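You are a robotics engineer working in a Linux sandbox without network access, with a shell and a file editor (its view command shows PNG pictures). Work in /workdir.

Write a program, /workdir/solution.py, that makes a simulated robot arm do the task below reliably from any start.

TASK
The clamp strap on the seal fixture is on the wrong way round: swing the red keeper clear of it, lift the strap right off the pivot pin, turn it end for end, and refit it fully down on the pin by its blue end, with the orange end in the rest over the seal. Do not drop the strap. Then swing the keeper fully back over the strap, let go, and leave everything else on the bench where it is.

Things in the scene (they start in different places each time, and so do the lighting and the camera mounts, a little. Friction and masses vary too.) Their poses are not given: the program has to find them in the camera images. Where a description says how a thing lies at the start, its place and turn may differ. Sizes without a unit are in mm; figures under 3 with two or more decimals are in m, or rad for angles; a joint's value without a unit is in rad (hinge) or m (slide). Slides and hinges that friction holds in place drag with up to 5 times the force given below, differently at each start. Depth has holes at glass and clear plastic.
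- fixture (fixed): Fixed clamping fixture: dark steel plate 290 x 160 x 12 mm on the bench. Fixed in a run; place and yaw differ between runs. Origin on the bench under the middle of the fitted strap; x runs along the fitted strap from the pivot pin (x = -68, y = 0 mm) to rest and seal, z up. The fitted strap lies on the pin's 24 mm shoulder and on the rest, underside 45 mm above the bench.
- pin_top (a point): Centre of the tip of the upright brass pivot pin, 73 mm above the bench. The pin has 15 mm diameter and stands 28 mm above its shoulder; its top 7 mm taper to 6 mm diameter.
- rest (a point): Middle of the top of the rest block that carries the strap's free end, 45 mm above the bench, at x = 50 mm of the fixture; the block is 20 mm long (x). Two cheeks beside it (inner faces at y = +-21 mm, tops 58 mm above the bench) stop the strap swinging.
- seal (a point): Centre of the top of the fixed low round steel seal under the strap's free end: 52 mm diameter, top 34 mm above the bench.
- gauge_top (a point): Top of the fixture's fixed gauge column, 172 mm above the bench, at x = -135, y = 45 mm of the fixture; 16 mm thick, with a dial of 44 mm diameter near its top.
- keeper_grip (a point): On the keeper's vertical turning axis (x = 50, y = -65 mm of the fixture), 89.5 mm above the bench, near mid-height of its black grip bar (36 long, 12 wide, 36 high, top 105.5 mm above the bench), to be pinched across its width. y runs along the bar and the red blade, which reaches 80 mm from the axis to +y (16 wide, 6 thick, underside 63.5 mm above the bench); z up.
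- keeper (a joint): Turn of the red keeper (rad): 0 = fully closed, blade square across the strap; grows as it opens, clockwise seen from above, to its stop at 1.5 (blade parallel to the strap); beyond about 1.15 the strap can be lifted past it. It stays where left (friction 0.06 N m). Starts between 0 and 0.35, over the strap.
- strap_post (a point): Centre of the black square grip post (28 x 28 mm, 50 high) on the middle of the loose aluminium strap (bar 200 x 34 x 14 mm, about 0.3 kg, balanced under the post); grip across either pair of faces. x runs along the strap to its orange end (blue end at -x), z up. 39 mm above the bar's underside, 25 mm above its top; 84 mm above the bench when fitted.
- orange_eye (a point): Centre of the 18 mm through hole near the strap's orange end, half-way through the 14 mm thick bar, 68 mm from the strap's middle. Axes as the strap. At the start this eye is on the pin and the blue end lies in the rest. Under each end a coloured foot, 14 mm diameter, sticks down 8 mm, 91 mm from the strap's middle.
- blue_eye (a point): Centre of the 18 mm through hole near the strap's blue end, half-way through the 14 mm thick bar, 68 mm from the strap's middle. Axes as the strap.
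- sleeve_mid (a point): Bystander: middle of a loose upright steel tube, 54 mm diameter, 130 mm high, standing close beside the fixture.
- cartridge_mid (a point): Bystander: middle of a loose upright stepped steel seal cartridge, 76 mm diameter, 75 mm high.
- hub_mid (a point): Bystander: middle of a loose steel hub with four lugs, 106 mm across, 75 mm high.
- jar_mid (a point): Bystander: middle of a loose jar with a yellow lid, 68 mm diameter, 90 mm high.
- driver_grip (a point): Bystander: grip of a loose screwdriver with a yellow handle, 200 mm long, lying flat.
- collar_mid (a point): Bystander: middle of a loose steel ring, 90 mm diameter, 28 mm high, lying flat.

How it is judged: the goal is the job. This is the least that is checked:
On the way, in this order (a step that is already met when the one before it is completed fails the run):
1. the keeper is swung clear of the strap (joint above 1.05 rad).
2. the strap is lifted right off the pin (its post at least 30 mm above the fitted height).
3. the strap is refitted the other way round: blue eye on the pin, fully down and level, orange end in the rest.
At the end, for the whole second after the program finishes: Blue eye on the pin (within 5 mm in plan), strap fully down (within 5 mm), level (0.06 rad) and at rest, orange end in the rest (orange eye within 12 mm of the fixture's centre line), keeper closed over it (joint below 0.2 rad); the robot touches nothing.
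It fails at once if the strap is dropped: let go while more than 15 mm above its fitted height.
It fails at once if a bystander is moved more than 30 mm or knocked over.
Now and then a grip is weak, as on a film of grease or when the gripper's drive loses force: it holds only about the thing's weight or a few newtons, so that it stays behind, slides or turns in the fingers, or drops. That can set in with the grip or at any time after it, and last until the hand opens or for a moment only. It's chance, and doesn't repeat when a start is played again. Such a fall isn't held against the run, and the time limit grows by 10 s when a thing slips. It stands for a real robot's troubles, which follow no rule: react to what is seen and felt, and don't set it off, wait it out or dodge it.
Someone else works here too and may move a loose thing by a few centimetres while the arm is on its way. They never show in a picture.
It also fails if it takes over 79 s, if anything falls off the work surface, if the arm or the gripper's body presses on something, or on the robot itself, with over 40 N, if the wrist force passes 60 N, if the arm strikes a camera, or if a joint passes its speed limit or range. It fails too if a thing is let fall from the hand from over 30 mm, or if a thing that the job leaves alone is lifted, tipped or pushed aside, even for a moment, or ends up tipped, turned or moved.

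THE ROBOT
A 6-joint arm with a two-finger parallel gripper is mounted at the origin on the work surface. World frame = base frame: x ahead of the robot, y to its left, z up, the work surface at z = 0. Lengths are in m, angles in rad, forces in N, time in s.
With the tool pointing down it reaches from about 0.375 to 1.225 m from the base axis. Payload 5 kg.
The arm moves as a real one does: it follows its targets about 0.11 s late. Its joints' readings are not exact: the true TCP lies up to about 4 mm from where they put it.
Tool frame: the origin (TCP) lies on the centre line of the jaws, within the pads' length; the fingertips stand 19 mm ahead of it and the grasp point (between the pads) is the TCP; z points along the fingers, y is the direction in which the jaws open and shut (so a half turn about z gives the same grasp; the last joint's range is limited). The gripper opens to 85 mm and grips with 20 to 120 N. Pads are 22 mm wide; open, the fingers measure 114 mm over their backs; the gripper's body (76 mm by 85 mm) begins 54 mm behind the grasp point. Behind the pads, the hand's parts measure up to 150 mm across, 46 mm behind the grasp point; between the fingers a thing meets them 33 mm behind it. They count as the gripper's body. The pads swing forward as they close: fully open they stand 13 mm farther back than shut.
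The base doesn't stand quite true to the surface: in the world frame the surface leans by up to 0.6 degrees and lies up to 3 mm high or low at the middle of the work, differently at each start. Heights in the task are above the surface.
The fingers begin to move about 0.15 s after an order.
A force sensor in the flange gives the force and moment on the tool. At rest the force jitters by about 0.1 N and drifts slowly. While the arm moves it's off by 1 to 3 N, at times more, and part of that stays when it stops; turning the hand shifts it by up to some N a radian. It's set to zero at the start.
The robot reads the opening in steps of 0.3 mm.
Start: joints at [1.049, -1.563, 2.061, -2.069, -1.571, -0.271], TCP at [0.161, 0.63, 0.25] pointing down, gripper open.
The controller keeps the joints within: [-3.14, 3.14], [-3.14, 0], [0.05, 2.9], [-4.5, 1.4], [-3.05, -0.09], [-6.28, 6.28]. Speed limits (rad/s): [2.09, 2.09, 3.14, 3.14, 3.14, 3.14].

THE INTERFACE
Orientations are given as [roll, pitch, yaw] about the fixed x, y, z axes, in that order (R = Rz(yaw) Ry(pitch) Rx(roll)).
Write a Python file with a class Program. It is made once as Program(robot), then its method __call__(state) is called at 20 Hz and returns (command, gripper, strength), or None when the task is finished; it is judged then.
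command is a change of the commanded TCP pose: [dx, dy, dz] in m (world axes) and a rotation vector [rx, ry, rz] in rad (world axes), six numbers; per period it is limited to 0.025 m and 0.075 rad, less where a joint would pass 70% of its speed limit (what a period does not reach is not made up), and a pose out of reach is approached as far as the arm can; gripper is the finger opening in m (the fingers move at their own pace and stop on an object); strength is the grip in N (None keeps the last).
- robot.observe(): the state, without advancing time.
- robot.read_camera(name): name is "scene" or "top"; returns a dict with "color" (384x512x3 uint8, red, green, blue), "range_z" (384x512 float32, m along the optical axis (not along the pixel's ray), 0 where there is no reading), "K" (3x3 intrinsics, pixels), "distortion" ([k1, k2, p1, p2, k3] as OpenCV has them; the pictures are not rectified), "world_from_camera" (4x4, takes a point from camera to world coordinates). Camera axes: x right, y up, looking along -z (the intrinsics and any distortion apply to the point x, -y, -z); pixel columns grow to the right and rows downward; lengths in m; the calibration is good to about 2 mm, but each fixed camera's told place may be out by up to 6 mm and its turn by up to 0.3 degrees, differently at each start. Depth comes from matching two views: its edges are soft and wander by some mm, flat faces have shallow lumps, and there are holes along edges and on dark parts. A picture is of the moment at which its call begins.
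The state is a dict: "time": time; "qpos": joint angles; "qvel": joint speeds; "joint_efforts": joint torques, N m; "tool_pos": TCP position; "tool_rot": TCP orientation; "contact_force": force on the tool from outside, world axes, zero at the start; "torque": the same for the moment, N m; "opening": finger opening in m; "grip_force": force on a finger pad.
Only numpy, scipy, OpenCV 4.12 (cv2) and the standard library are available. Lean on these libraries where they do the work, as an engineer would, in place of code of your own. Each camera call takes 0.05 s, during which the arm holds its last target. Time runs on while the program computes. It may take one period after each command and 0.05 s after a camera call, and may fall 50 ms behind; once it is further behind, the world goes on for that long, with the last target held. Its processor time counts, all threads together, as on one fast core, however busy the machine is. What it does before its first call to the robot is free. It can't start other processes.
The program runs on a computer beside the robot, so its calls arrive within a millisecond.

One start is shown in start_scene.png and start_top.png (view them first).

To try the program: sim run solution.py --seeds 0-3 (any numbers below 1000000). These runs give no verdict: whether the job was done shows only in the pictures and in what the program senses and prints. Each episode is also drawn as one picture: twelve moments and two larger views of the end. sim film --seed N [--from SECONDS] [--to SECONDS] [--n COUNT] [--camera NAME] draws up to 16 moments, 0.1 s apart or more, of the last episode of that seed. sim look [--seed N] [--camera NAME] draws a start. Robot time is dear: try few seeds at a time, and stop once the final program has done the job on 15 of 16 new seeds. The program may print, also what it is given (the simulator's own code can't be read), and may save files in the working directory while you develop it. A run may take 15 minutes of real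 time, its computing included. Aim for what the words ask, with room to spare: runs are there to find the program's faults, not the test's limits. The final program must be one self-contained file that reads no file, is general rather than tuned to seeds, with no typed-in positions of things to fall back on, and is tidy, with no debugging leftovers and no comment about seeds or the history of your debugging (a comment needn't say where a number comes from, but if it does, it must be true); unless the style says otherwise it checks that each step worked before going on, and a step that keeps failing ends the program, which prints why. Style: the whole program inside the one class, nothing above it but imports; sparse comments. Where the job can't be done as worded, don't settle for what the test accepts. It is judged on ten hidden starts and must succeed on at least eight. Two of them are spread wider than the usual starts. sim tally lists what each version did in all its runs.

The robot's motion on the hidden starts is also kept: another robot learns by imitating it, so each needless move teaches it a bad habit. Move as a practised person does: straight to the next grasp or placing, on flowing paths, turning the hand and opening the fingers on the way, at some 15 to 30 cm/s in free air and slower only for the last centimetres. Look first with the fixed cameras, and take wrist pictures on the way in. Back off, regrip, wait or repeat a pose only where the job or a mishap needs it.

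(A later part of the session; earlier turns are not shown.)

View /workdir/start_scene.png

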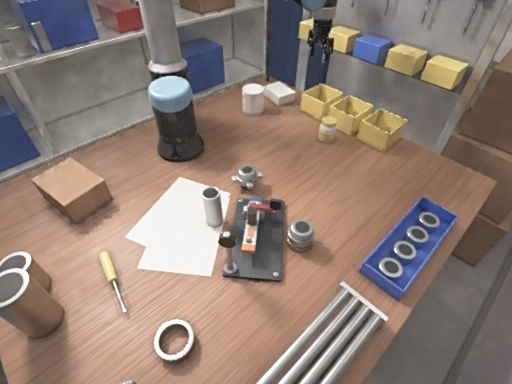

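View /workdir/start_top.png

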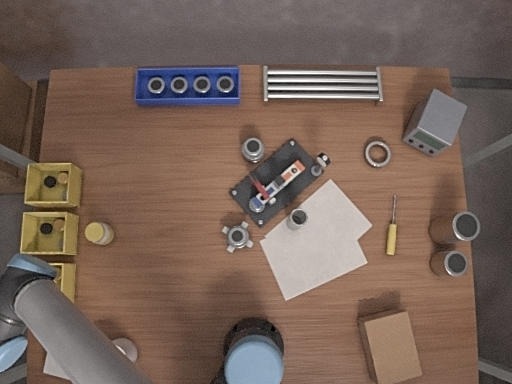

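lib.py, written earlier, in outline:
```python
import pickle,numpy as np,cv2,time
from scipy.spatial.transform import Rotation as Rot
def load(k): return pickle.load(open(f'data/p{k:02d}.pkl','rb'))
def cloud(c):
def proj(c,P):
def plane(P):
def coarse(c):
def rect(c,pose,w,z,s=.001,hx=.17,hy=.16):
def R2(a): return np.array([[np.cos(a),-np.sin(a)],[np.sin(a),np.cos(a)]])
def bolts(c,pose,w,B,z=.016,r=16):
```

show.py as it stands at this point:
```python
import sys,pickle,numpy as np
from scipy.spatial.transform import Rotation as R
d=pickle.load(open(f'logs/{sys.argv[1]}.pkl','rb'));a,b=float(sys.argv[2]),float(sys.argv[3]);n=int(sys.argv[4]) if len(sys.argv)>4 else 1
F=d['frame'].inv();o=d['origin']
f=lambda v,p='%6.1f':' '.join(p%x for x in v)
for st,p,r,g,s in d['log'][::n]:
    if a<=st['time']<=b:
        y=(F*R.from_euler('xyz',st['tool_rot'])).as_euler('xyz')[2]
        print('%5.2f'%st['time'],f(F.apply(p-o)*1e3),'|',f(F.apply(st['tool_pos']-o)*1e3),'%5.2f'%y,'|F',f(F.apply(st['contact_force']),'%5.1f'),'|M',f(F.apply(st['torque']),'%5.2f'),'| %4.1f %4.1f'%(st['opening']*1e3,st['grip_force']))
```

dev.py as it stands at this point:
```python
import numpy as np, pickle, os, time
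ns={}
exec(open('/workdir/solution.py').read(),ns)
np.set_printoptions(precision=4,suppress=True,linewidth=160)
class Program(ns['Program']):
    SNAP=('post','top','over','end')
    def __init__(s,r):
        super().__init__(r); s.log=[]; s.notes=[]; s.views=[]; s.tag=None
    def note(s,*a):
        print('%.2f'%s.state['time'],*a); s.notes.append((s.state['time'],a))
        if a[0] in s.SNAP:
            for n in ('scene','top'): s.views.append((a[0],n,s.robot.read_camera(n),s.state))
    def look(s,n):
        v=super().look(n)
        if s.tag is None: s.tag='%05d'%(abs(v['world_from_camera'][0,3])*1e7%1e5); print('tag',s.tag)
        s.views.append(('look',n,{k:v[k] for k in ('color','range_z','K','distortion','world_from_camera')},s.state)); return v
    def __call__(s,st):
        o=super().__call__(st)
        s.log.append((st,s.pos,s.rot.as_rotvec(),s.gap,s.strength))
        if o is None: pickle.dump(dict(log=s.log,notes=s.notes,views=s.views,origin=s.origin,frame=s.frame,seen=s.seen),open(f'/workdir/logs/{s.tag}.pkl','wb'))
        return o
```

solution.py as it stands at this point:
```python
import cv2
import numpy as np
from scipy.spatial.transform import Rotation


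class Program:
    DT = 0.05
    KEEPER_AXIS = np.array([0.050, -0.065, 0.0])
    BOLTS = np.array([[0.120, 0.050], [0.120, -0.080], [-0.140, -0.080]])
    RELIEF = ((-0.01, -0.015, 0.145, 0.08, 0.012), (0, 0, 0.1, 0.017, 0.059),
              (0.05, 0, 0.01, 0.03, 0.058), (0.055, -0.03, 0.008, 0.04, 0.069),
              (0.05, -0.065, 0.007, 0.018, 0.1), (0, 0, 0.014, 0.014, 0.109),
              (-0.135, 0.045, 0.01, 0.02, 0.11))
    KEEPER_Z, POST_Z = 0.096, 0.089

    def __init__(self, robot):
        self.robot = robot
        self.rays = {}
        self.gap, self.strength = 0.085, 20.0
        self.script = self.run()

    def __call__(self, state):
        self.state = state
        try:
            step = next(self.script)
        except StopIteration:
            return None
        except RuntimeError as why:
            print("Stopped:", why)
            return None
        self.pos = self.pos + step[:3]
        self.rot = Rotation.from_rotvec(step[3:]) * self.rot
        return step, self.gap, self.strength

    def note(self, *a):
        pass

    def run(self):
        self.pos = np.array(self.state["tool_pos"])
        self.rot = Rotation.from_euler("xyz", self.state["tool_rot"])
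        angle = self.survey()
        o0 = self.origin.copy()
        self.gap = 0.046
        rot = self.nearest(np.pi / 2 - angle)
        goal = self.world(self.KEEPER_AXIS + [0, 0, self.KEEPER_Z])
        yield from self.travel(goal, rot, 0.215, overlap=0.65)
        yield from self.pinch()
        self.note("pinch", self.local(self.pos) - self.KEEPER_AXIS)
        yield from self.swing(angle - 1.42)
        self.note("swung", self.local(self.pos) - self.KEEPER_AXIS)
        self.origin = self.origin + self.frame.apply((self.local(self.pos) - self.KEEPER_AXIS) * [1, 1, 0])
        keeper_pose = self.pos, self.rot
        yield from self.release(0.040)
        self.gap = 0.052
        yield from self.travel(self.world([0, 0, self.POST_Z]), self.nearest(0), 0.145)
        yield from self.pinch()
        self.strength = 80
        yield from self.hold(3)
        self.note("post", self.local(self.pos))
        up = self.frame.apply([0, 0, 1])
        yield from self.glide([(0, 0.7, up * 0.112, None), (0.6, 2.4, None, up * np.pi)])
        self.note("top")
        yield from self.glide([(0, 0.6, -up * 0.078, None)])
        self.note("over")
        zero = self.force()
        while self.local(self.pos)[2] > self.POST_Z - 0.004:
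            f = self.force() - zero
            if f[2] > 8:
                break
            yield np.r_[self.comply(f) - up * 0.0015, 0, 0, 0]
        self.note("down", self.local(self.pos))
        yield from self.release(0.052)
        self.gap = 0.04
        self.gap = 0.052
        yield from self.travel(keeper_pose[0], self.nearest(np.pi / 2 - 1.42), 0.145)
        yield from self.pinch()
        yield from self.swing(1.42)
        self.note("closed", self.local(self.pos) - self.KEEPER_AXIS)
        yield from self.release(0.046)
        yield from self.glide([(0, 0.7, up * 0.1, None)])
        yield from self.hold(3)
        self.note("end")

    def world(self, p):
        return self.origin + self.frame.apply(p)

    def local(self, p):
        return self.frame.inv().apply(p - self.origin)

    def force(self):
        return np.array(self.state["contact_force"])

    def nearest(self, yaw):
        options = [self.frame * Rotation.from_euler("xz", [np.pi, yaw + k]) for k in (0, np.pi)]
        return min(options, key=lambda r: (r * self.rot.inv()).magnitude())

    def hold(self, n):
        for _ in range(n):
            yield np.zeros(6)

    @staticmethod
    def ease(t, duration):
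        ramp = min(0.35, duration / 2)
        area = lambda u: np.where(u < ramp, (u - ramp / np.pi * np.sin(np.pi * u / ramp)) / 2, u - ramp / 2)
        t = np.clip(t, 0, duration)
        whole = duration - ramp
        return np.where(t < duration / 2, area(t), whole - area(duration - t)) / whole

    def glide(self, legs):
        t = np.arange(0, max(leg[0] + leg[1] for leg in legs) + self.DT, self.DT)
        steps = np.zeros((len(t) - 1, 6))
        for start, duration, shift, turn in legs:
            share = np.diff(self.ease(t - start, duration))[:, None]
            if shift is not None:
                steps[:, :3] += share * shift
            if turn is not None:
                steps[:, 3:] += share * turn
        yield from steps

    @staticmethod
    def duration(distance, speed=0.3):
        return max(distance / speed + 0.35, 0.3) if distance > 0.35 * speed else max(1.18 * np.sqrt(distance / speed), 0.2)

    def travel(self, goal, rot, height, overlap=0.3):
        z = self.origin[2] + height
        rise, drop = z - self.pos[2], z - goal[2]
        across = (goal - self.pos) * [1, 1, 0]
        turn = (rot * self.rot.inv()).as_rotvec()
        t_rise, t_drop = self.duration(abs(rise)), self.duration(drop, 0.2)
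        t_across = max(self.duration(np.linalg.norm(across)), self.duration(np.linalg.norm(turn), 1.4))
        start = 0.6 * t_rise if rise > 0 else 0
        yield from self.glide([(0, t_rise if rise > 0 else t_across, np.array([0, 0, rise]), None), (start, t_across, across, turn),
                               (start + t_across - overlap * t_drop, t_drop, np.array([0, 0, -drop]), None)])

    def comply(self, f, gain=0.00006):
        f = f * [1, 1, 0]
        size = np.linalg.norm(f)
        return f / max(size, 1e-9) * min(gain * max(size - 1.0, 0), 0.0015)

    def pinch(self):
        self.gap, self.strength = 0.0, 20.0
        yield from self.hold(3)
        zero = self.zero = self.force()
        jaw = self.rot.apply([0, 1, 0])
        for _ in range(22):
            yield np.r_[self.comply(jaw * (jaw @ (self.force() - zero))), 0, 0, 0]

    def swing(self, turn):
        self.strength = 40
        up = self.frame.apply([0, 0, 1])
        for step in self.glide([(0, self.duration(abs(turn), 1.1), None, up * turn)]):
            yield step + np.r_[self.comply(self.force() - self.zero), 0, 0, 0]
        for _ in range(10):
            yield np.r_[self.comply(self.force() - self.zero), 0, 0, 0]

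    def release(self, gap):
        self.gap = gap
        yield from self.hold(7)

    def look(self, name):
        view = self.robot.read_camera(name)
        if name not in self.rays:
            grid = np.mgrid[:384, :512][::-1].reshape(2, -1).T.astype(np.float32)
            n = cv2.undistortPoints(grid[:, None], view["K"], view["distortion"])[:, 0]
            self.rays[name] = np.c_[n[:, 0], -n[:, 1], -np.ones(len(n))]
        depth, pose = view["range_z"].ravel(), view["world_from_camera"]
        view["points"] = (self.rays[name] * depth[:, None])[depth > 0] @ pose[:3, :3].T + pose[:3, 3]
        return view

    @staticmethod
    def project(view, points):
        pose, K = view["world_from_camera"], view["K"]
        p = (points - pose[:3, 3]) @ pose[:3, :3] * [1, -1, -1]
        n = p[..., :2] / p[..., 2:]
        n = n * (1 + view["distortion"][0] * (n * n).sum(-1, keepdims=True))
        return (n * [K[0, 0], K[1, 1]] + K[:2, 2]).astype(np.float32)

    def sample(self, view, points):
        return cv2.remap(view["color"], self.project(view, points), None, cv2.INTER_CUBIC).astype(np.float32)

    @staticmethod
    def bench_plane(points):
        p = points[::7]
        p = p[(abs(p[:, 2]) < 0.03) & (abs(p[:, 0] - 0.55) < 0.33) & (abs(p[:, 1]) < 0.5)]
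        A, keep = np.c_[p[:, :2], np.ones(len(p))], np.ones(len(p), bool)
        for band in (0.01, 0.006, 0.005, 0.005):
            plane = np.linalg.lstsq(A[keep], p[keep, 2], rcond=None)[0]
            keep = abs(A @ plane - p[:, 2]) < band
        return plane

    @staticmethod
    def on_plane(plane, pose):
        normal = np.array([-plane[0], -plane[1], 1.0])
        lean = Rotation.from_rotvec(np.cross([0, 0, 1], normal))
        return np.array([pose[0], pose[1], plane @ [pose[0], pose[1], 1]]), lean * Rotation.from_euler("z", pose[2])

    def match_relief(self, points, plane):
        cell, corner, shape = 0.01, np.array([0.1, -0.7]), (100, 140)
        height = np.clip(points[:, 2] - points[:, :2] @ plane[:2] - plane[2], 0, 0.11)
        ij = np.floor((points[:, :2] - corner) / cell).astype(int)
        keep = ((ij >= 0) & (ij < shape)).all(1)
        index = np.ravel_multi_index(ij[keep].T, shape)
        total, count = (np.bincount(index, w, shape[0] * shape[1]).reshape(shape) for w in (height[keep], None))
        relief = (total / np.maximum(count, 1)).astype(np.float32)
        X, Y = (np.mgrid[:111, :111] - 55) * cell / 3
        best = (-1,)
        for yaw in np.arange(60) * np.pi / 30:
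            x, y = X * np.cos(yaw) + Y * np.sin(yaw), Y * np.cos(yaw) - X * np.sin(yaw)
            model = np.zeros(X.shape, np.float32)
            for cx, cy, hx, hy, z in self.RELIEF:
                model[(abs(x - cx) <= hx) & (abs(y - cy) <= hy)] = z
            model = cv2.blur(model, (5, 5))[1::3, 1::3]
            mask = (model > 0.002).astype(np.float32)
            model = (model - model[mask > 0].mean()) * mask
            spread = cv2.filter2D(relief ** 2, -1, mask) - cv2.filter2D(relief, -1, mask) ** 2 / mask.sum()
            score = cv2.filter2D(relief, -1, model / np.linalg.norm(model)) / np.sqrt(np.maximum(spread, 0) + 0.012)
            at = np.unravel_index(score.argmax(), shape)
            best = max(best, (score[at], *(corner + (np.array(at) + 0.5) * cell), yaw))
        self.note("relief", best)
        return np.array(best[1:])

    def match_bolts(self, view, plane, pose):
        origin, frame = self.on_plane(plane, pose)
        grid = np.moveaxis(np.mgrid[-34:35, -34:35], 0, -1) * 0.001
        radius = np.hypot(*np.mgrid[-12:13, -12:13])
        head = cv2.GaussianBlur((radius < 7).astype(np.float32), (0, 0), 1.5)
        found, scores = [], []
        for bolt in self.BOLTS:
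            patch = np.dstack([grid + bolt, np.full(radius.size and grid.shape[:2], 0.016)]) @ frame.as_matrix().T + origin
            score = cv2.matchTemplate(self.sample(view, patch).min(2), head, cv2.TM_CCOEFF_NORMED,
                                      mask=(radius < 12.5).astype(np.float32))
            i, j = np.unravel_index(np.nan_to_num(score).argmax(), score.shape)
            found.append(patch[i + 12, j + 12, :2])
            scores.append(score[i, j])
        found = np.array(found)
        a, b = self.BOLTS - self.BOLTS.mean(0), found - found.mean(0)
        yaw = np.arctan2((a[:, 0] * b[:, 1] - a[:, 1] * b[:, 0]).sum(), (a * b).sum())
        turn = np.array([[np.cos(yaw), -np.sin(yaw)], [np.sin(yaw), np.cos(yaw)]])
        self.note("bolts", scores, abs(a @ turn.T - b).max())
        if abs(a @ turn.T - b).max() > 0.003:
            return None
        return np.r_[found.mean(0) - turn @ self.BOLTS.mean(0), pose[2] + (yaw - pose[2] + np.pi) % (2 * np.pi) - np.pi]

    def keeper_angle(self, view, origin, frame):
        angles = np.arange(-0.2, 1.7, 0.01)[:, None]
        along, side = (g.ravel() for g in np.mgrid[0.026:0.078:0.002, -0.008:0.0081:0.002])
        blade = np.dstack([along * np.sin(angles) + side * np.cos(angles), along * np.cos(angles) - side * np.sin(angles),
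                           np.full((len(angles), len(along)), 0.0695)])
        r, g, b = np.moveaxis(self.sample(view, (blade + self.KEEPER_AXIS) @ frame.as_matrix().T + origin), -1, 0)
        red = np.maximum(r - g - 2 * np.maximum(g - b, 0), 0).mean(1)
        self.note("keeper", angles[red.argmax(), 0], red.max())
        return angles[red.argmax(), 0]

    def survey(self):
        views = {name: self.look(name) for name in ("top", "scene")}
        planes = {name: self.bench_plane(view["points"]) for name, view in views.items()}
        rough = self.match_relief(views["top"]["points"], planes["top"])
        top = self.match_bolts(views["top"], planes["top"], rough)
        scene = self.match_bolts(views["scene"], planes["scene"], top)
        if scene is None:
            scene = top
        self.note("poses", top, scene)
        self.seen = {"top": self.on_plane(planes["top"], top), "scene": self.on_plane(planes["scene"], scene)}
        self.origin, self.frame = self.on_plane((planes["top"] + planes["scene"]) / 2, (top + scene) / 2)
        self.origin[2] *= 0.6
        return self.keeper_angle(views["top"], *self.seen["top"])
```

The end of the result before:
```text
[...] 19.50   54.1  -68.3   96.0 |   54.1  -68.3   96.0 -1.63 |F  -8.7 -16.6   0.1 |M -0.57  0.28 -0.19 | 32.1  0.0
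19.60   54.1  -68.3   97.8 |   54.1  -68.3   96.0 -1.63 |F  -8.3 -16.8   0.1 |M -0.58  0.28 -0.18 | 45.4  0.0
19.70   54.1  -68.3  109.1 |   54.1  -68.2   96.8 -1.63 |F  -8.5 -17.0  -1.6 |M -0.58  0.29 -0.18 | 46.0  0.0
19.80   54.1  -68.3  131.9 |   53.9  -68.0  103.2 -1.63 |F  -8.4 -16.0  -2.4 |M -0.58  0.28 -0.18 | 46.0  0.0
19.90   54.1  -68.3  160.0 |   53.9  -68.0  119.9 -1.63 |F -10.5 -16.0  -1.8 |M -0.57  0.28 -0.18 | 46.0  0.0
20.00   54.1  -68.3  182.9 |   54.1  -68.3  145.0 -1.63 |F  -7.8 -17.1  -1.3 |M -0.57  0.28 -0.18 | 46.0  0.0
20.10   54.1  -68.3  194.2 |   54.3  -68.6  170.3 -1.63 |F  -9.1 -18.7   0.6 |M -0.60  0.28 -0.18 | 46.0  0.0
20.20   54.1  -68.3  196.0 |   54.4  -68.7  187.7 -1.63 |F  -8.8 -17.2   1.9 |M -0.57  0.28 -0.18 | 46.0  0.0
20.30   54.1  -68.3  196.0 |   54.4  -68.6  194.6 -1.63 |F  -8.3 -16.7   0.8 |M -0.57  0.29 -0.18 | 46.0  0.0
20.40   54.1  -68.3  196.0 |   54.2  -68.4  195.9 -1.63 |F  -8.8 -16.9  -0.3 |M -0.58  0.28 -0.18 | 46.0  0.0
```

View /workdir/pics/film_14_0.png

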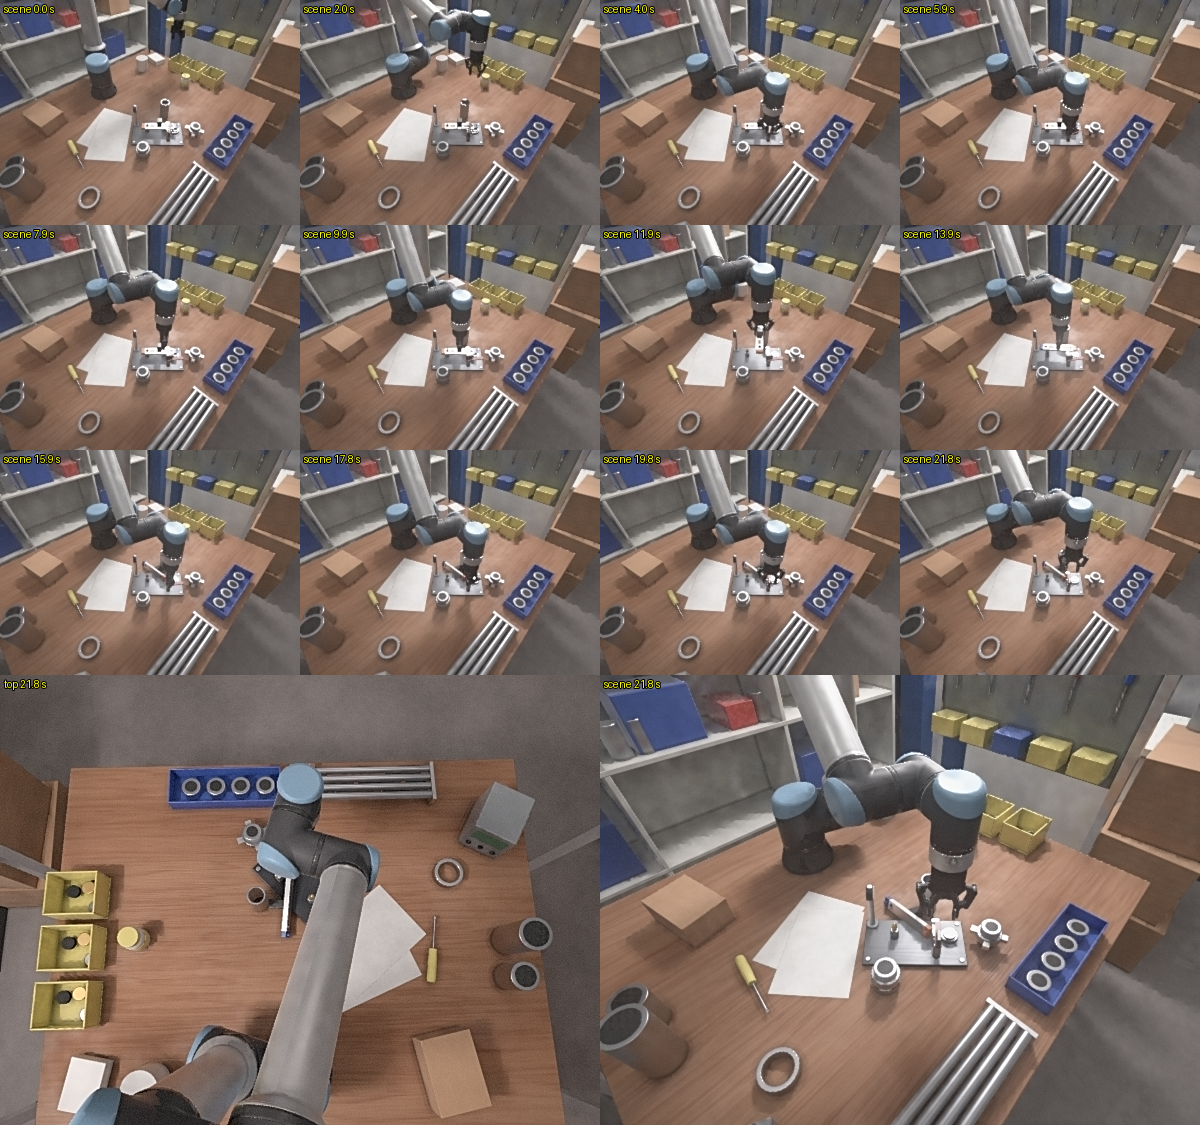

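```bash
cd /workdir; cat > snaps.py <<'E'
from lib import *
import sys
rows=[]
for tag in sys.argv[1:]:
    d=pickle.load(open(f'logs/{tag}.pkl','rb'));r=[]
    for name,n,c,st in d['views']:
        if name=='look' or (n=='top' and name!='end'): continue
        x,y=proj(c,d['origin']+[0,0,.09]).astype(int)
        im=cv2.resize(c['color'][y-60:y+60,x-60:x+60,::-1],None,fx=3.2,fy=3.2,interpolation=cv2.INTER_CUBIC);cv2.putText(im,name,(5,15),0,.5,(0,255,0))
        P=cloud(c);h=cv2.applyColorMap(np.clip((P[...,2]+.01)/.24*255,0,255).astype(np.uint8),cv2.COLORMAP_TURBO);h[c['range_z']==0]=0
        r.append(np.vstack([im,cv2.resize(h[y-60:y+60,x-60:x+60],None,fx=3.2,fy=3.2,interpolation=cv2.INTER_NEAREST)]))
    rows.append(np.hstack(r))
W=max(r.shape[1] for r in rows)
cv2.imwrite('z.png',np.vstack([np.pad(r,((0,0),(0,W-r.shape[1]),(0,0))) for r in rows]))
E
python3 snaps.py 17228 44607; python3 show.py 44607 3.0 4.4; python3 show.py 44607 13.1 14.3
```

View /workdir/z.png

```text
 3.04   51.4  -65.9   96.0 |   51.6  -65.7   97.1 -1.76 |F   2.3   4.6  -0.5 |M -0.00 -0.00  0.01 | 46.0  0.0
 3.09   51.4  -65.9   96.0 |   51.5  -65.8   96.3 -1.76 |F   2.8   4.1   0.0 |M -0.00  0.00  0.01 | 46.0  0.0
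 3.14   51.4  -65.9   96.0 |   51.5  -65.8   96.1 -1.76 |F   2.5   4.2   0.3 |M -0.01 -0.00  0.00 | 46.0  0.0
 3.19   51.4  -65.9   96.0 |   51.4  -65.8   96.0 -1.76 |F   2.4   4.2   0.2 |M -0.01 -0.00  0.01 | 46.0  0.0
 3.24   51.4  -65.9   96.0 |   51.4  -65.9   96.0 -1.76 |F   2.8   4.2   0.7 |M -0.01  0.00 -0.00 | 40.0  0.0
 3.29   51.4  -65.9   96.0 |   51.4  -65.9   96.0 -1.76 |F   2.5   3.6   0.2 |M -0.01 -0.00  0.01 | 32.6  0.0
 3.34   51.4  -65.9   96.0 |   51.4  -65.9   96.0 -1.76 |F   2.7   4.0   0.3 |M -0.00  0.01  0.00 | 25.3  0.0
 3.39   51.4  -65.9   96.0 |   51.4  -65.9   96.0 -1.76 |F   2.6   4.3   0.3 |M -0.01 -0.00  0.01 | 17.7  0.0
 3.44   49.9  -65.6   96.0 |   50.5  -65.8   96.3 -1.76 |F -25.9  11.4 -16.3 |M  1.78  6.95 -0.06 | 11.7 26.4
 3.49   48.9  -65.4   96.0 |   50.3  -65.8   96.3 -1.76 |F -15.1   7.9  -7.7 |M  0.88  4.36 -0.05 | 11.7 27.8
 3.54   48.7  -65.4   96.0 |   50.0  -65.7   96.2 -1.76 |F  -2.1   7.4   1.1 |M  0.71  0.87 -0.06 | 11.7 29.3
 3.59   49.1  -65.5   96.0 |   49.7  -65.6   96.2 -1.76 |F  11.0   6.5  11.6 |M  0.64 -2.77 -0.07 | 11.7 31.0
 3.64   49.9  -65.6   96.0 |   49.6  -65.6   96.1 -1.76 |F  17.4   6.2  16.9 |M  0.63 -4.58 -0.07 | 11.7 31.8
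 3.69   50.6  -65.7   96.0 |   49.6  -65.6   96.1 -1.76 |F  15.8   6.9  15.9 |M  0.65 -4.13 -0.06 | 11.7 31.6
 3.74   50.9  -65.8   96.0 |   49.8  -65.7   96.2 -1.76 |F   9.0   6.2  10.4 |M  0.59 -2.21 -0.07 | 11.7 30.8
 3.79   50.8  -65.8   96.0 |   50.0  -65.7   96.2 -1.76 |F   0.6   6.2   3.2 |M  0.61  0.15 -0.07 | 11.7 29.6
 3.84   50.4  -65.7   96.0 |   50.1  -65.7   96.2 -1.76 |F  -5.2   6.7  -1.1 |M  0.62  1.70 -0.06 | 11.7 28.9
 3.89   49.9  -65.6   96.0 |   50.2  -65.8   96.2 -1.76 |F  -6.6   6.6  -2.1 |M  0.61  2.01 -0.04 | 11.7 28.8
 3.94   49.6  -65.6   96.0 |   50.0  -65.7   96.2 -1.76 |F  -3.2   6.6   0.2 |M  0.60  1.15 -0.04 | 11.7 29.1
 3.99   49.6  -65.6   96.0 |   49.9  -65.7   96.2 -1.76 |F   1.8   7.0   4.3 |M  0.67 -0.17 -0.04 | 11.7 29.7
 4.04   49.8  -65.6   96.0 |   49.8  -65.7   96.2 -1.76 |F   6.4   6.8   7.9 |M  0.68 -1.35 -0.05 | 11.7 30.3
 4.09   50.0  -65.6   96.0 |   49.8  -65.7   96.2 -1.76 |F   7.9   6.7   8.9 |M  0.68 -1.78 -0.06 | 11.7 30.5
 4.14   50.2  -65.7   96.0 |   49.8  -65.7   96.2 -1.76 |F   7.0   6.7   8.4 |M  0.68 -1.54 -0.06 | 11.7 30.4
 4.19   50.2  -65.7   96.0 |   49.9  -65.7   96.2 -1.76 |F   4.8   6.9   6.6 |M  0.62 -0.98 -0.06 | 11.7 30.2
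 4.24   50.2  -65.7   96.0 |   50.0  -65.7   96.2 -1.76 |F   2.8   6.3   5.0 |M  0.59 -0.43 -0.06 | 11.7 30.0
 4.29   50.2  -65.6   96.0 |   50.0  -65.7   96.2 -1.76 |F   1.5   6.5   3.6 |M  0.57 -0.07 -0.05 | 11.7 29.7
 4.34   50.2  -65.5   96.0 |   50.0  -65.7   96.2 -1.76 |F   1.3   6.9   4.2 |M  0.69 -0.08 -0.03 | 11.4 43.8
 4.39   50.1  -65.4   96.0 |   50.0  -65.7   96.2 -1.76 |F   1.5   6.3   4.0 |M  0.47 -0.06  0.01 | 11.4 43.6
13.14   -0.0   -0.0  123.0 |    0.4    0.3  132.3 -0.06 |F   3.4  -7.4  -4.5 |M -0.05 -0.02 -0.09 | 27.2 78.8
13.19   -0.0   -0.0  121.5 |    0.5    0.3  127.2 -0.06 |F   2.9  -6.3  -5.2 |M -0.04 -0.01 -0.08 | 27.2 78.8
13.34   -0.0   -0.0  120.0 |    0.4    0.3  122.8 -0.06 |F   2.4  -7.0  -3.1 |M -0.06 -0.01 -0.09 | 27.2 78.8
13.39   -0.0   -0.0  118.5 |    0.3    0.2  122.2 -0.06 |F   2.7  -6.7  -3.2 |M -0.07 -0.01 -0.09 | 27.2 78.8
13.44   -0.0   -0.0  117.0 |    0.2    0.1  121.1 -0.06 |F   2.4  -5.7  -3.4 |M -0.06 -0.01 -0.09 | 27.2 78.8
13.49   -0.0   -0.0  115.5 |    0.2    0.1  119.8 -0.06 |F   2.7  -6.1  -3.2 |M -0.05 -0.03 -0.09 | 27.2 78.8
13.54   -0.0   -0.0  114.0 |    0.2    0.1  118.3 -0.06 |F   2.5  -6.4  -3.2 |M -0.06 -0.02 -0.09 | 27.2 78.8
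13.59   -0.0    0.0  112.5 |    0.2    0.1  116.9 -0.06 |F   1.9  -5.9  -3.5 |M -0.06 -0.02 -0.08 | 27.2 78.8
13.64   -0.0    0.0  111.0 |    0.2    0.1  115.4 -0.06 |F   2.2  -6.5  -3.9 |M -0.06 -0.02 -0.09 | 27.2 78.8
13.69   -0.0    0.0  109.5 |    0.2    0.1  113.9 -0.06 |F   2.1  -6.6  -3.7 |M -0.08 -0.01 -0.07 | 27.2 78.8
13.74   -0.0   -0.1  108.0 |    0.2    0.0  112.5 -0.06 |F   2.1  -9.4  -0.0 |M -0.98  0.15  0.12 | 27.2 79.1
13.79   -0.0   -0.4  106.5 |   -0.1   -0.2  111.2 -0.06 |F   2.9 -12.1   2.2 |M -1.78  0.18  0.30 | 27.2 79.5
13.84   -0.0   -0.4  106.5 |   -0.3   -0.5  110.0 -0.06 |F   4.5 -14.5   5.1 |M -2.64 -0.06  0.49 | 27.2 79.9
13.89   -0.0   -0.4  106.5 |   -0.5   -1.0  108.8 -0.06 |F   8.0 -16.2  11.0 |M -3.27 -0.86  0.64 | 27.2 80.6
13.94   -0.0   -0.4  106.5 |   -0.5   -1.2  108.1 -0.06 |F  12.0 -13.0  18.0 |M -2.24 -1.43  0.41 | 27.2 81.5
13.99   -0.0   -0.4  106.5 |   -0.5   -1.2  107.5 -0.06 |F   0.7 -20.1  -6.1 |M -4.28  0.36  0.90 | 27.2 79.3
14.04   -0.0   -0.4  106.5 |   -0.1   -0.7  106.9 -0.06 |F   2.2  -6.0   0.6 |M -0.01 -0.03 -0.09 | 33.2  0.0
14.09   -0.0   -0.4  106.5 |   -0.1   -0.5  106.6 -0.06 |F   1.4  -5.1   1.2 |M  0.13  0.16 -0.08 | 40.5  0.0
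14.14   -0.0   -0.4  106.5 |   -0.0   -0.5  106.5 -0.06 |F   2.7  -6.1   0.5 |M -0.05 -0.02 -0.10 | 47.9  0.0
14.19   -0.0   -0.4  106.9 |   -0.0   -0.4  106.5 -0.06 |F   2.5  -6.4   0.8 |M -0.05 -0.01 -0.09 | 52.0  0.0
14.24   -0.0   -0.4  109.5 |   -0.0   -0.4  106.5 -0.06 |F   2.7  -6.7   0.4 |M -0.05 -0.02 -0.09 | 52.0  0.0
14.29    0.0   -0.4  115.3 |    0.0   -0.4  106.7 -0.06 |F   2.8  -7.0   0.2 |M -0.06 -0.01 -0.08 | 52.0  0.0
```

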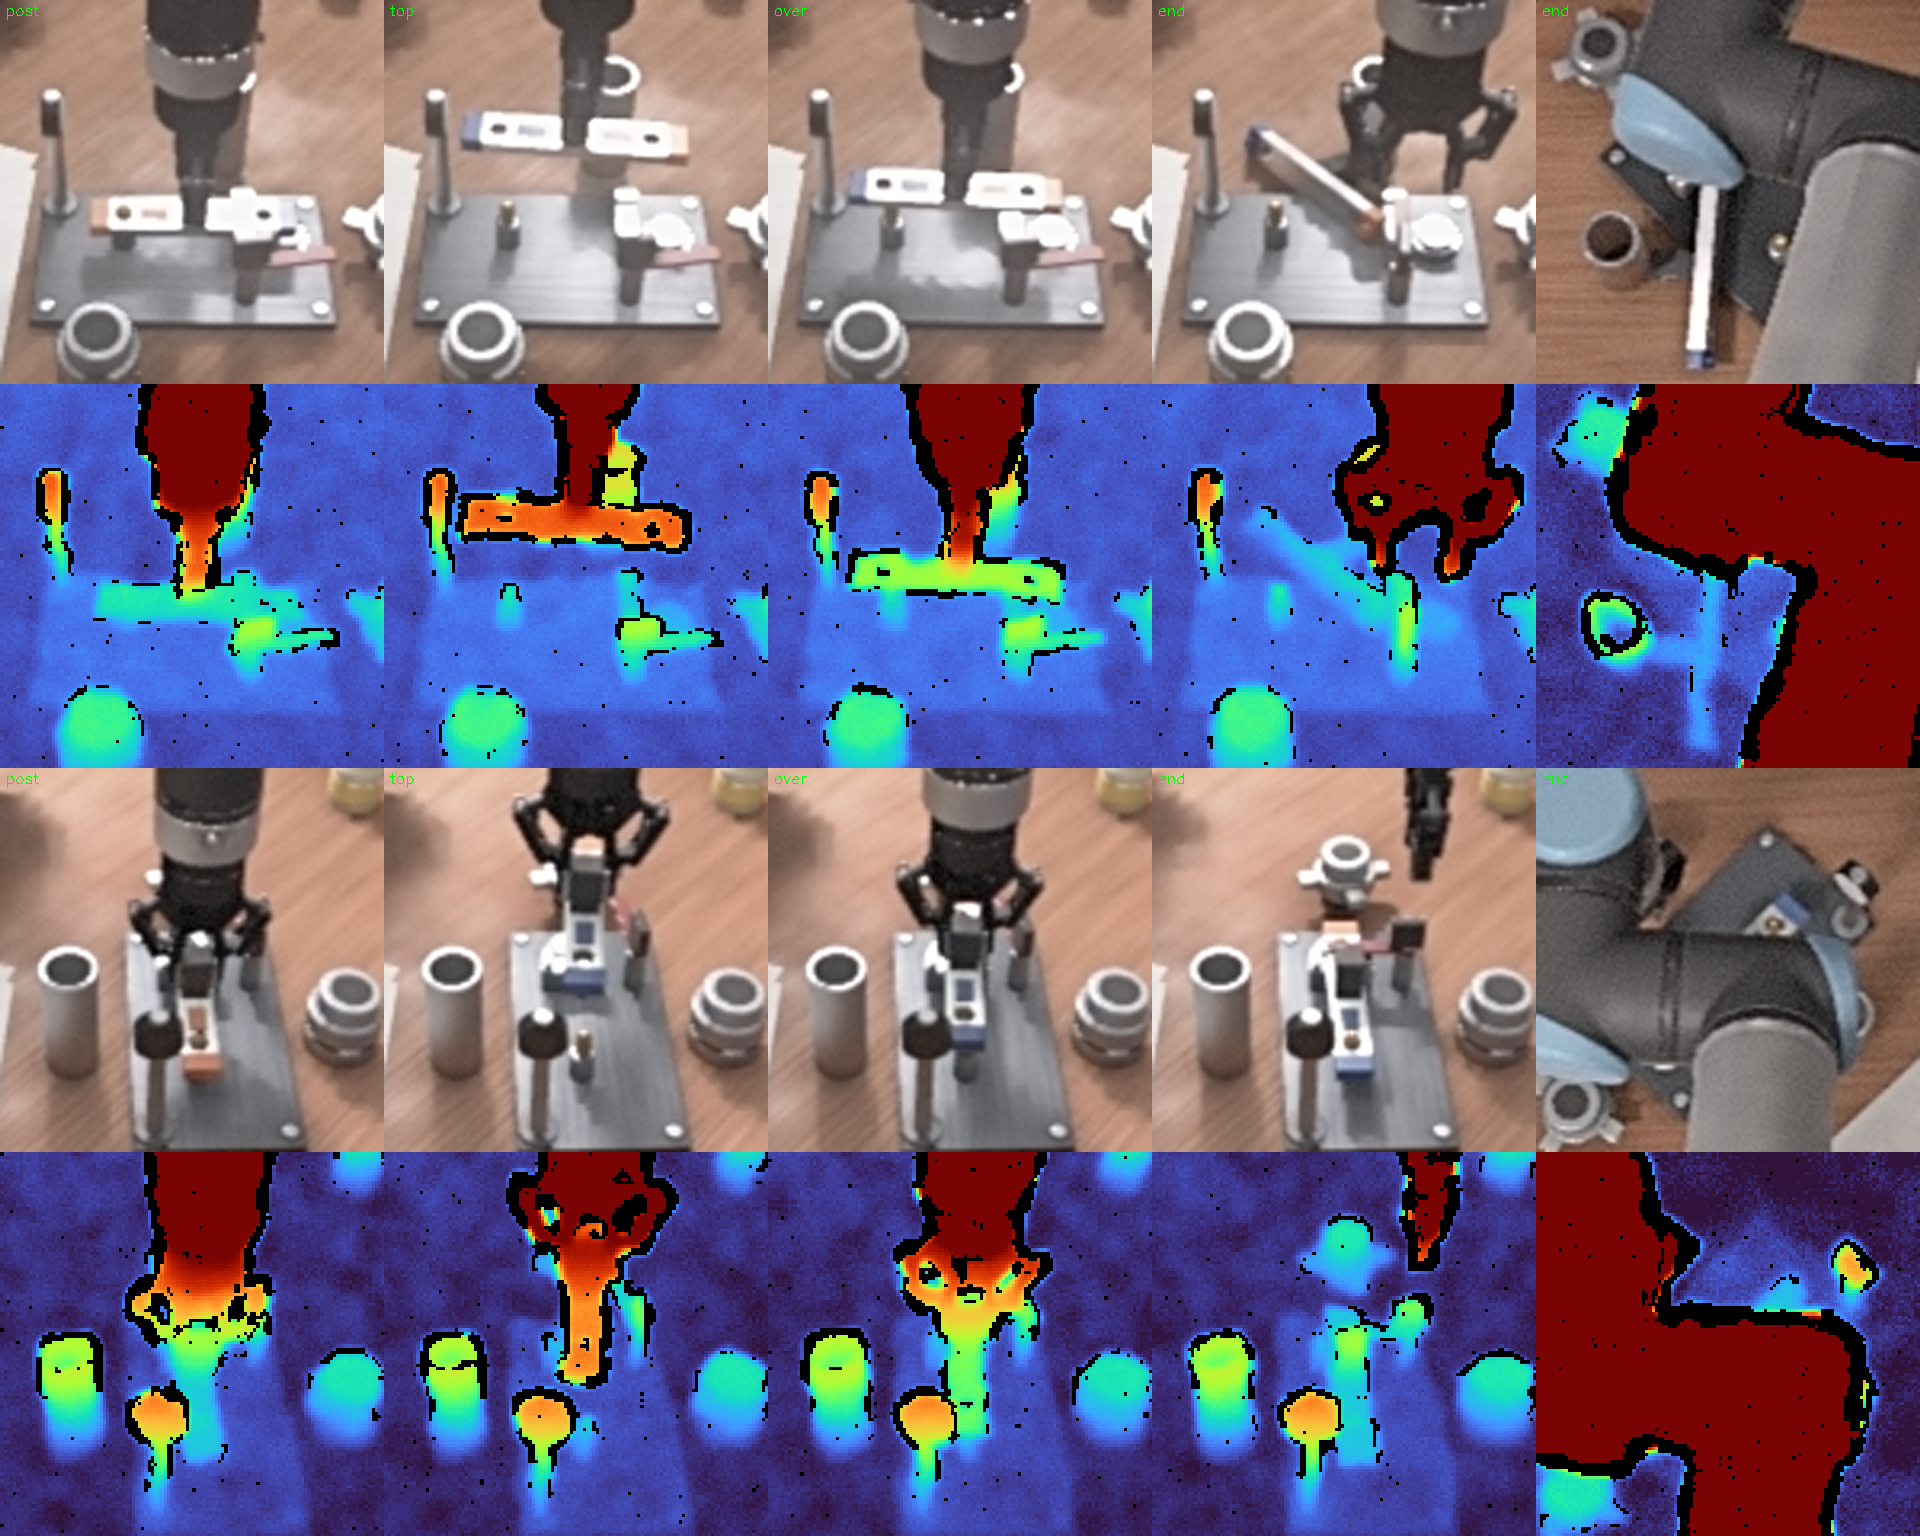

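```bash
cd /workdir; cat > exp1.py <<'E'
exec(open('/workdir/dev.py').read().replace('class Program','class Dev'))
class Program(Dev):
    SNAP=()
    def row(s,z,jaw):
        f=s.force()-z; print('   %.2f gapcmd %.1f open %.1f Fn %.1f Fz %.1f grip %.1f'%(s.state['time'],s.gap*1e3,s.state['opening']*1e3,f@jaw,f[2],s.state['grip_force']))
    def run(s):
        s.pos = np.array(s.state["tool_pos"]); s.rot = ns['Rotation'].from_euler("xyz", s.state["tool_rot"])
        a=s.survey(); s.gap=.046
        yield from s.travel(s.world(s.KEEPER_AXIS+[0,0,s.KEEPER_Z]), s.nearest(np.pi/2-a),.215,overlap=.4)
        jaw=s.rot.apply([0,1,0])
        yield from s.glide([(0,.3,jaw*.007,None)]); yield from s.hold(5)
        for rate in (.001,.003,.05):
            print('rate',rate); z=s.force(); s.gap=.034; n=0
            yield from s.hold(5)
            while n<7:
                s.gap=max(s.gap-rate,0); yield from s.hold(1)
                if n or abs((s.force()-z)@jaw)>2: n+=1; s.row(z,jaw)
            s.gap=.04; yield from s.hold(8)
E
sim run exp1.py --seeds 0
```

```text
seed 0: ran (9.58 s, 0.08 s of it while the program computed)
  peaks (forces smoothed over 0.04 s; joint_speed as a share of its limit): {'wrist_N': 47.99, 'joint_speed': 0.3}
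  printed:
    tag 17228
    0.00 relief (np.float32(0.85378146), np.float64(0.555), np.float64(-0.004999999999999893), np.float64(0.7330382858376184))
    0.00 bolts [np.float32(0.9490743), np.float32(0.965013), np.float32(0.937763)] 0.00022112590808950894
    0.00 bolts [np.float32(0.90767765), np.float32(0.9029389), np.float32(0.9610691)] 0.0011518628090490257
    0.00 poses [ 0.5533 -0.0018  0.7453] [ 0.5455 -0.0029  0.7453]
    0.00 keeper 0.19000000000000034 55.470085
    rate 0.001
       5.13 gapcmd 23.0 open 26.1 Fn -3.8 Fz 3.1 grip 1.7
       5.18 gapcmd 22.0 open 25.3 Fn -11.3 Fz 10.4 grip 5.6
       5.23 gapcmd 21.0 open 24.2 Fn -19.0 Fz 17.5 grip 9.4
       5.28 gapcmd 20.0 open 23.4 Fn -26.2 Fz 23.2 grip 13.2
       5.33 gapcmd 19.0 open 22.3 Fn -33.7 Fz 29.4 grip 16.9
       5.38 gapcmd 18.0 open 22.0 Fn -35.7 Fz 30.8 grip 18.2
       5.43 gapcmd 17.0 open 22.0 Fn -35.9 Fz 30.2 grip 18.2
    rate 0.003
       6.38 gapcmd 16.0 open 25.3 Fn -13.8 Fz 12.8 grip 6.8
       6.43 gapcmd 13.0 open 22.8 Fn -36.4 Fz 33.1 grip 18.0
       6.48 gapcmd 10.0 open 22.3 Fn -36.2 Fz 31.5 grip 18.1
       6.53 gapcmd 7.0 open 22.0 Fn -36.2 Fz 31.2 grip 18.2
       6.58 gapcmd 4.0 open 22.0 Fn -35.9 Fz 31.1 grip 18.2
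       6.63 gapcmd 1.0 open 21.8 Fn -36.0 Fz 31.0 grip 18.2
       6.68 gapcmd 0.0 open 21.8 Fn -35.8 Fz 30.6 grip 18.2
    rate 0.05
       7.58 gapcmd 0.0 open 23.4 Fn -35.2 Fz 33.6 grip 17.9
       7.63 gapcmd 0.0 open 22.3 Fn -36.2 Fz 31.9 grip 18.1
       7.68 gapcmd 0.0 open 22.0 Fn -36.3 Fz 31.0 grip 18.2
       7.73 gapcmd 0.0 open 22.0 Fn -35.8 Fz 30.9 grip 18.2
       7.78 gapcmd 0.0 open 22.0 Fn -35.8 Fz 30.1 grip 18.2
       7.83 gapcmd 0.0 open 21.8 Fn -36.2 Fz 30.9 grip 18.2
       7.88 gapcmd 0.0 open 21.8 Fn -36.3 Fz 30.6 grip 18.2
seed 0 drawn, picture: /workdir/pics/film_15_0.png
1 run
```

```bash
cd /workdir; python3 - <<'E'
s=open('solution.py').read()
a=s.index('    def run(self):');b=s.index('    def world(self')
s=s[:a]+'''    def run(self):
        self.pos = np.array(self.state["tool_pos"])
        self.rot = Rotation.from_euler("xyz", self.state["tool_rot"])
        angle = self.survey()
        self.up = up = self.frame.apply([0, 0, 1])
        self.gap = 0.044
        rot = self.nearest(np.pi / 2 - angle)
        goal = self.world(self.KEEPER_AXIS + [0, 0, self.KEEPER_Z])
        yield from self.travel(goal, rot, 0.215, overlap=0.5)
        yield from self.pinch(0.0117, 0.036)
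        self.note("pinch", self.local(self.pos) - self.KEEPER_AXIS)
        axis = yield from self.swing(angle - 1.42)
        self.note("swung", self.local(self.pos) - self.KEEPER_AXIS, self.local(axis) - self.KEEPER_AXIS)
        self.origin = self.origin + self.frame.apply((self.local(axis) - self.KEEPER_AXIS) * [1, 1, 0])
        yield from self.release(0.050)
        yield from self.travel(self.world([0, 0, self.POST_Z]), self.nearest(0), 0.145)
        yield from self.pinch(0.0277, 0.034)
        self.strength = 40
        self.note("post", self.local(self.pos))
        sign = 1 if self.state["qpos"][5] > 0 else -1
        yield from self.glide([(0, 0.85, up * 0.118, None), (0.6, 2.55, None, up * np.pi * sign)])
        self.note("top")
        yield from self.glide([(0, 0.7, -up * 0.084, None)])
        self.note("over")
        zero = self.force()
        while self.local(self.pos)[2] > self.POST_Z - 0.004:
            f = self.force() - zero
            if f[2] > 6:
                yield np.r_[up * (up @ (self.state["tool_pos"] - self.pos)), 0, 0, 0]
                break
            yield np.r_[- up * 0.001, 0, 0, 0]
        yield from self.hold(4)
        self.note("down", self.local(self.pos))
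        yield from self.release(0.044)
        yield from self.travel(self.world(self.KEEPER_AXIS + [0, 0, self.KEEPER_Z]), self.nearest(np.pi / 2 - 1.42), 0.145)
        yield from self.pinch(0.0117, 0.018)
        axis = yield from self.swing(1.43)
        self.note("closed", self.local(self.pos) - self.KEEPER_AXIS, self.local(axis) - self.KEEPER_AXIS)
        yield from self.release(0.044)
        yield from self.glide([(0, 0.7, up * 0.08, None)])
        yield from self.hold(3)
        self.note("end")

'''+s[b:]
a=s.index('    def comply(');b=s.index('    def look(')
s=s[:a]+'''    def relaxed(self):
        moment = np.array(self.state["torque"]) - self.tare
        return self.state["tool_pos"] + 0.00011 * np.cross(self.up, moment)

    def pinch(self, width, near):
        self.strength, self.gap = 20.0, near
        yield from self.hold(2)
        self.tare = np.array(self.state["torque"])
        jaw = self.rot.apply([0, 1, 0])
        middle, calm = jaw @ self.pos, 0
        for _ in range(50):
            self.gap = max(self.gap - 0.0013, 0) if self.gap > width - 0.002 else 0.0
            give = jaw @ (self.relaxed() - self.state["tool_pos"])
            slack = max(self.state["opening"] - width, 0)
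            if abs(give) > 0.00008:
                middle = jaw @ self.relaxed() + np.sign(give) * (slack / 2 if slack > 0.0004 else 0)
            calm = calm + 1 if self.state["grip_force"] > 12 and abs(give) < 0.0003 else 0
            if calm >= 2:
                break
            yield np.r_[jaw * np.clip(middle - jaw @ self.pos, -0.003, 0.003), 0, 0, 0]
        self.gap = 0.0

    def swing(self, turn):
        self.strength = 50
        level = self.frame.as_matrix()[:, :2]
        start = self.pos
        normal, moment = np.eye(2) * 0.002, np.zeros(2)
        for step in [*self.glide([(0, self.duration(abs(turn), 1.1), None, self.up * turn)]), *self.hold(3)]:
            bar, jaw = (level.T @ Rotation.from_euler("xyz", self.state["tool_rot"]).as_matrix()[:, :2]).T
            here = (self.relaxed() - start) @ level
            normal += np.outer(jaw, jaw)
            moment += jaw * (jaw @ here)
            axis = np.linalg.solve(normal, moment)
            ahead = (Rotation.from_rotvec(step[3:]) * self.rot).apply([1, 0, 0]) @ level
            target = here + (here - axis) @ bar * (ahead - bar)
            yield np.r_[level @ np.clip(target - (self.pos - start) @ level, -0.0015, 0.0015), step[3:]]
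        return start + level @ axis

    def release(self, gap):
        self.gap = gap
        yield from self.hold(4)

'''+s[b:]
open('solution.py','w').write(s)
E
sed -i "s/SNAP=.*/SNAP=('post','top','over','down','end')/; s/for n in ('scene','top'): s.views/for n in ('scene',): s.views/" dev.py
sim run dev.py --seeds 2-5 | grep -v -e bolts -e relief
```

```text
seed 2: ran (21.46 s, 0.06 s of it while the program computed)
  peaks (forces smoothed over 0.04 s; joint_speed as a share of its limit): {'wrist_N': 24.93, 'joint_speed': 0.45}
  printed:
    tag 32034
    0.00 poses [ 0.6117 -0.077   0.8745] [ 0.6047 -0.0738  0.8784]
    0.00 keeper 0.09000000000000025 59.803417
    5.21 pinch [-0.0025  0.0002  0.096 ]
    6.96 swung [-0.0042  0.002   0.096 ] [-0.0021  0.0023  0.096 ]
    9.06 post [-0.     0.     0.089]
    12.26 top
    13.01 over
    15.11 down [-0.     0.     0.089]
    19.06 closed [ 0.0001 -0.      0.096 ] [0.0001 0.     0.096 ]
    20.11 end
seed 3: ran (21.22 s, 0.12 s of it while the program computed)
  peaks (forces smoothed over 0.04 s; joint_speed as a share of its limit): {'wrist_N': 14.03, 'joint_speed': 0.45}
  printed:
    tag 59000
    0.00 poses [ 0.5518 -0.1535  1.7081] [ 0.5549 -0.1528  1.7096]
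    0.00 keeper 0.23000000000000037 54.517094
    5.17 pinch [ 0.0044 -0.001   0.096 ]
    6.77 swung [0.0031 0.0004 0.096 ] [0.0047 0.0006 0.096 ]
    8.87 post [0.    0.    0.089]
    12.07 top
    12.82 over
    14.87 down [0.     0.     0.0899]
    18.82 closed [ 0.0001 -0.0001  0.096 ] [ 0.0001 -0.      0.096 ]
    19.87 end
seed 4: ran (21.23 s, 0.13 s of it while the program computed)
  peaks (forces smoothed over 0.04 s; joint_speed as a share of its limit): {'wrist_N': 25.57, 'joint_speed': 0.45}
  printed:
    tag 25069
    0.00 poses [ 0.5811 -0.0652  0.8525] [ 0.582  -0.063   0.8579]
    0.00 keeper 0.2800000000000004 61.679485
    5.18 pinch [ 0.0062 -0.0018  0.096 ]
    6.73 swung [ 0.0061 -0.0018  0.096 ] [ 0.0062 -0.0018  0.096 ]
    8.83 post [ 0.    -0.     0.089]
    12.03 top
    12.78 over
    14.88 down [ 0.    -0.     0.089]
    18.83 closed [ 0.0001 -0.0001  0.096 ] [ 0.0001 -0.      0.096 ]
    19.88 end
seed 5: ran (21.18 s, 0.13 s of it while the program computed)
  peaks (forces smoothed over 0.04 s; joint_speed as a share of its limit): {'wrist_N': 24.89, 'joint_speed': 0.45}
  printed:
    tag 41869
    0.00 poses [ 0.5141 -0.0175  1.2012] [ 0.5139 -0.0194  1.212 ]
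    0.00 keeper 0.020000000000000184 48.786324
    4.88 pinch [ 0.0035 -0.0001  0.096 ]
    6.68 swung [0.002  0.0012 0.096 ] [0.0033 0.0014 0.096 ]
    8.78 post [-0.     0.     0.089]
    11.98 top
    12.73 over
    14.83 down [ 0.     -0.      0.0891]
    18.78 closed [ 0.0002 -0.0001  0.096 ] [ 0.0002 -0.      0.096 ]
    19.83 end
seed 2 drawn, picture: /workdir/pics/film_19_2.png
seed 3 drawn, picture: /workdir/pics/film_19_3.png
seed 4 drawn, picture: /workdir/pics/film_19_4.png
seed 5 drawn, picture: /workdir/pics/film_19_5.png
4 run
```

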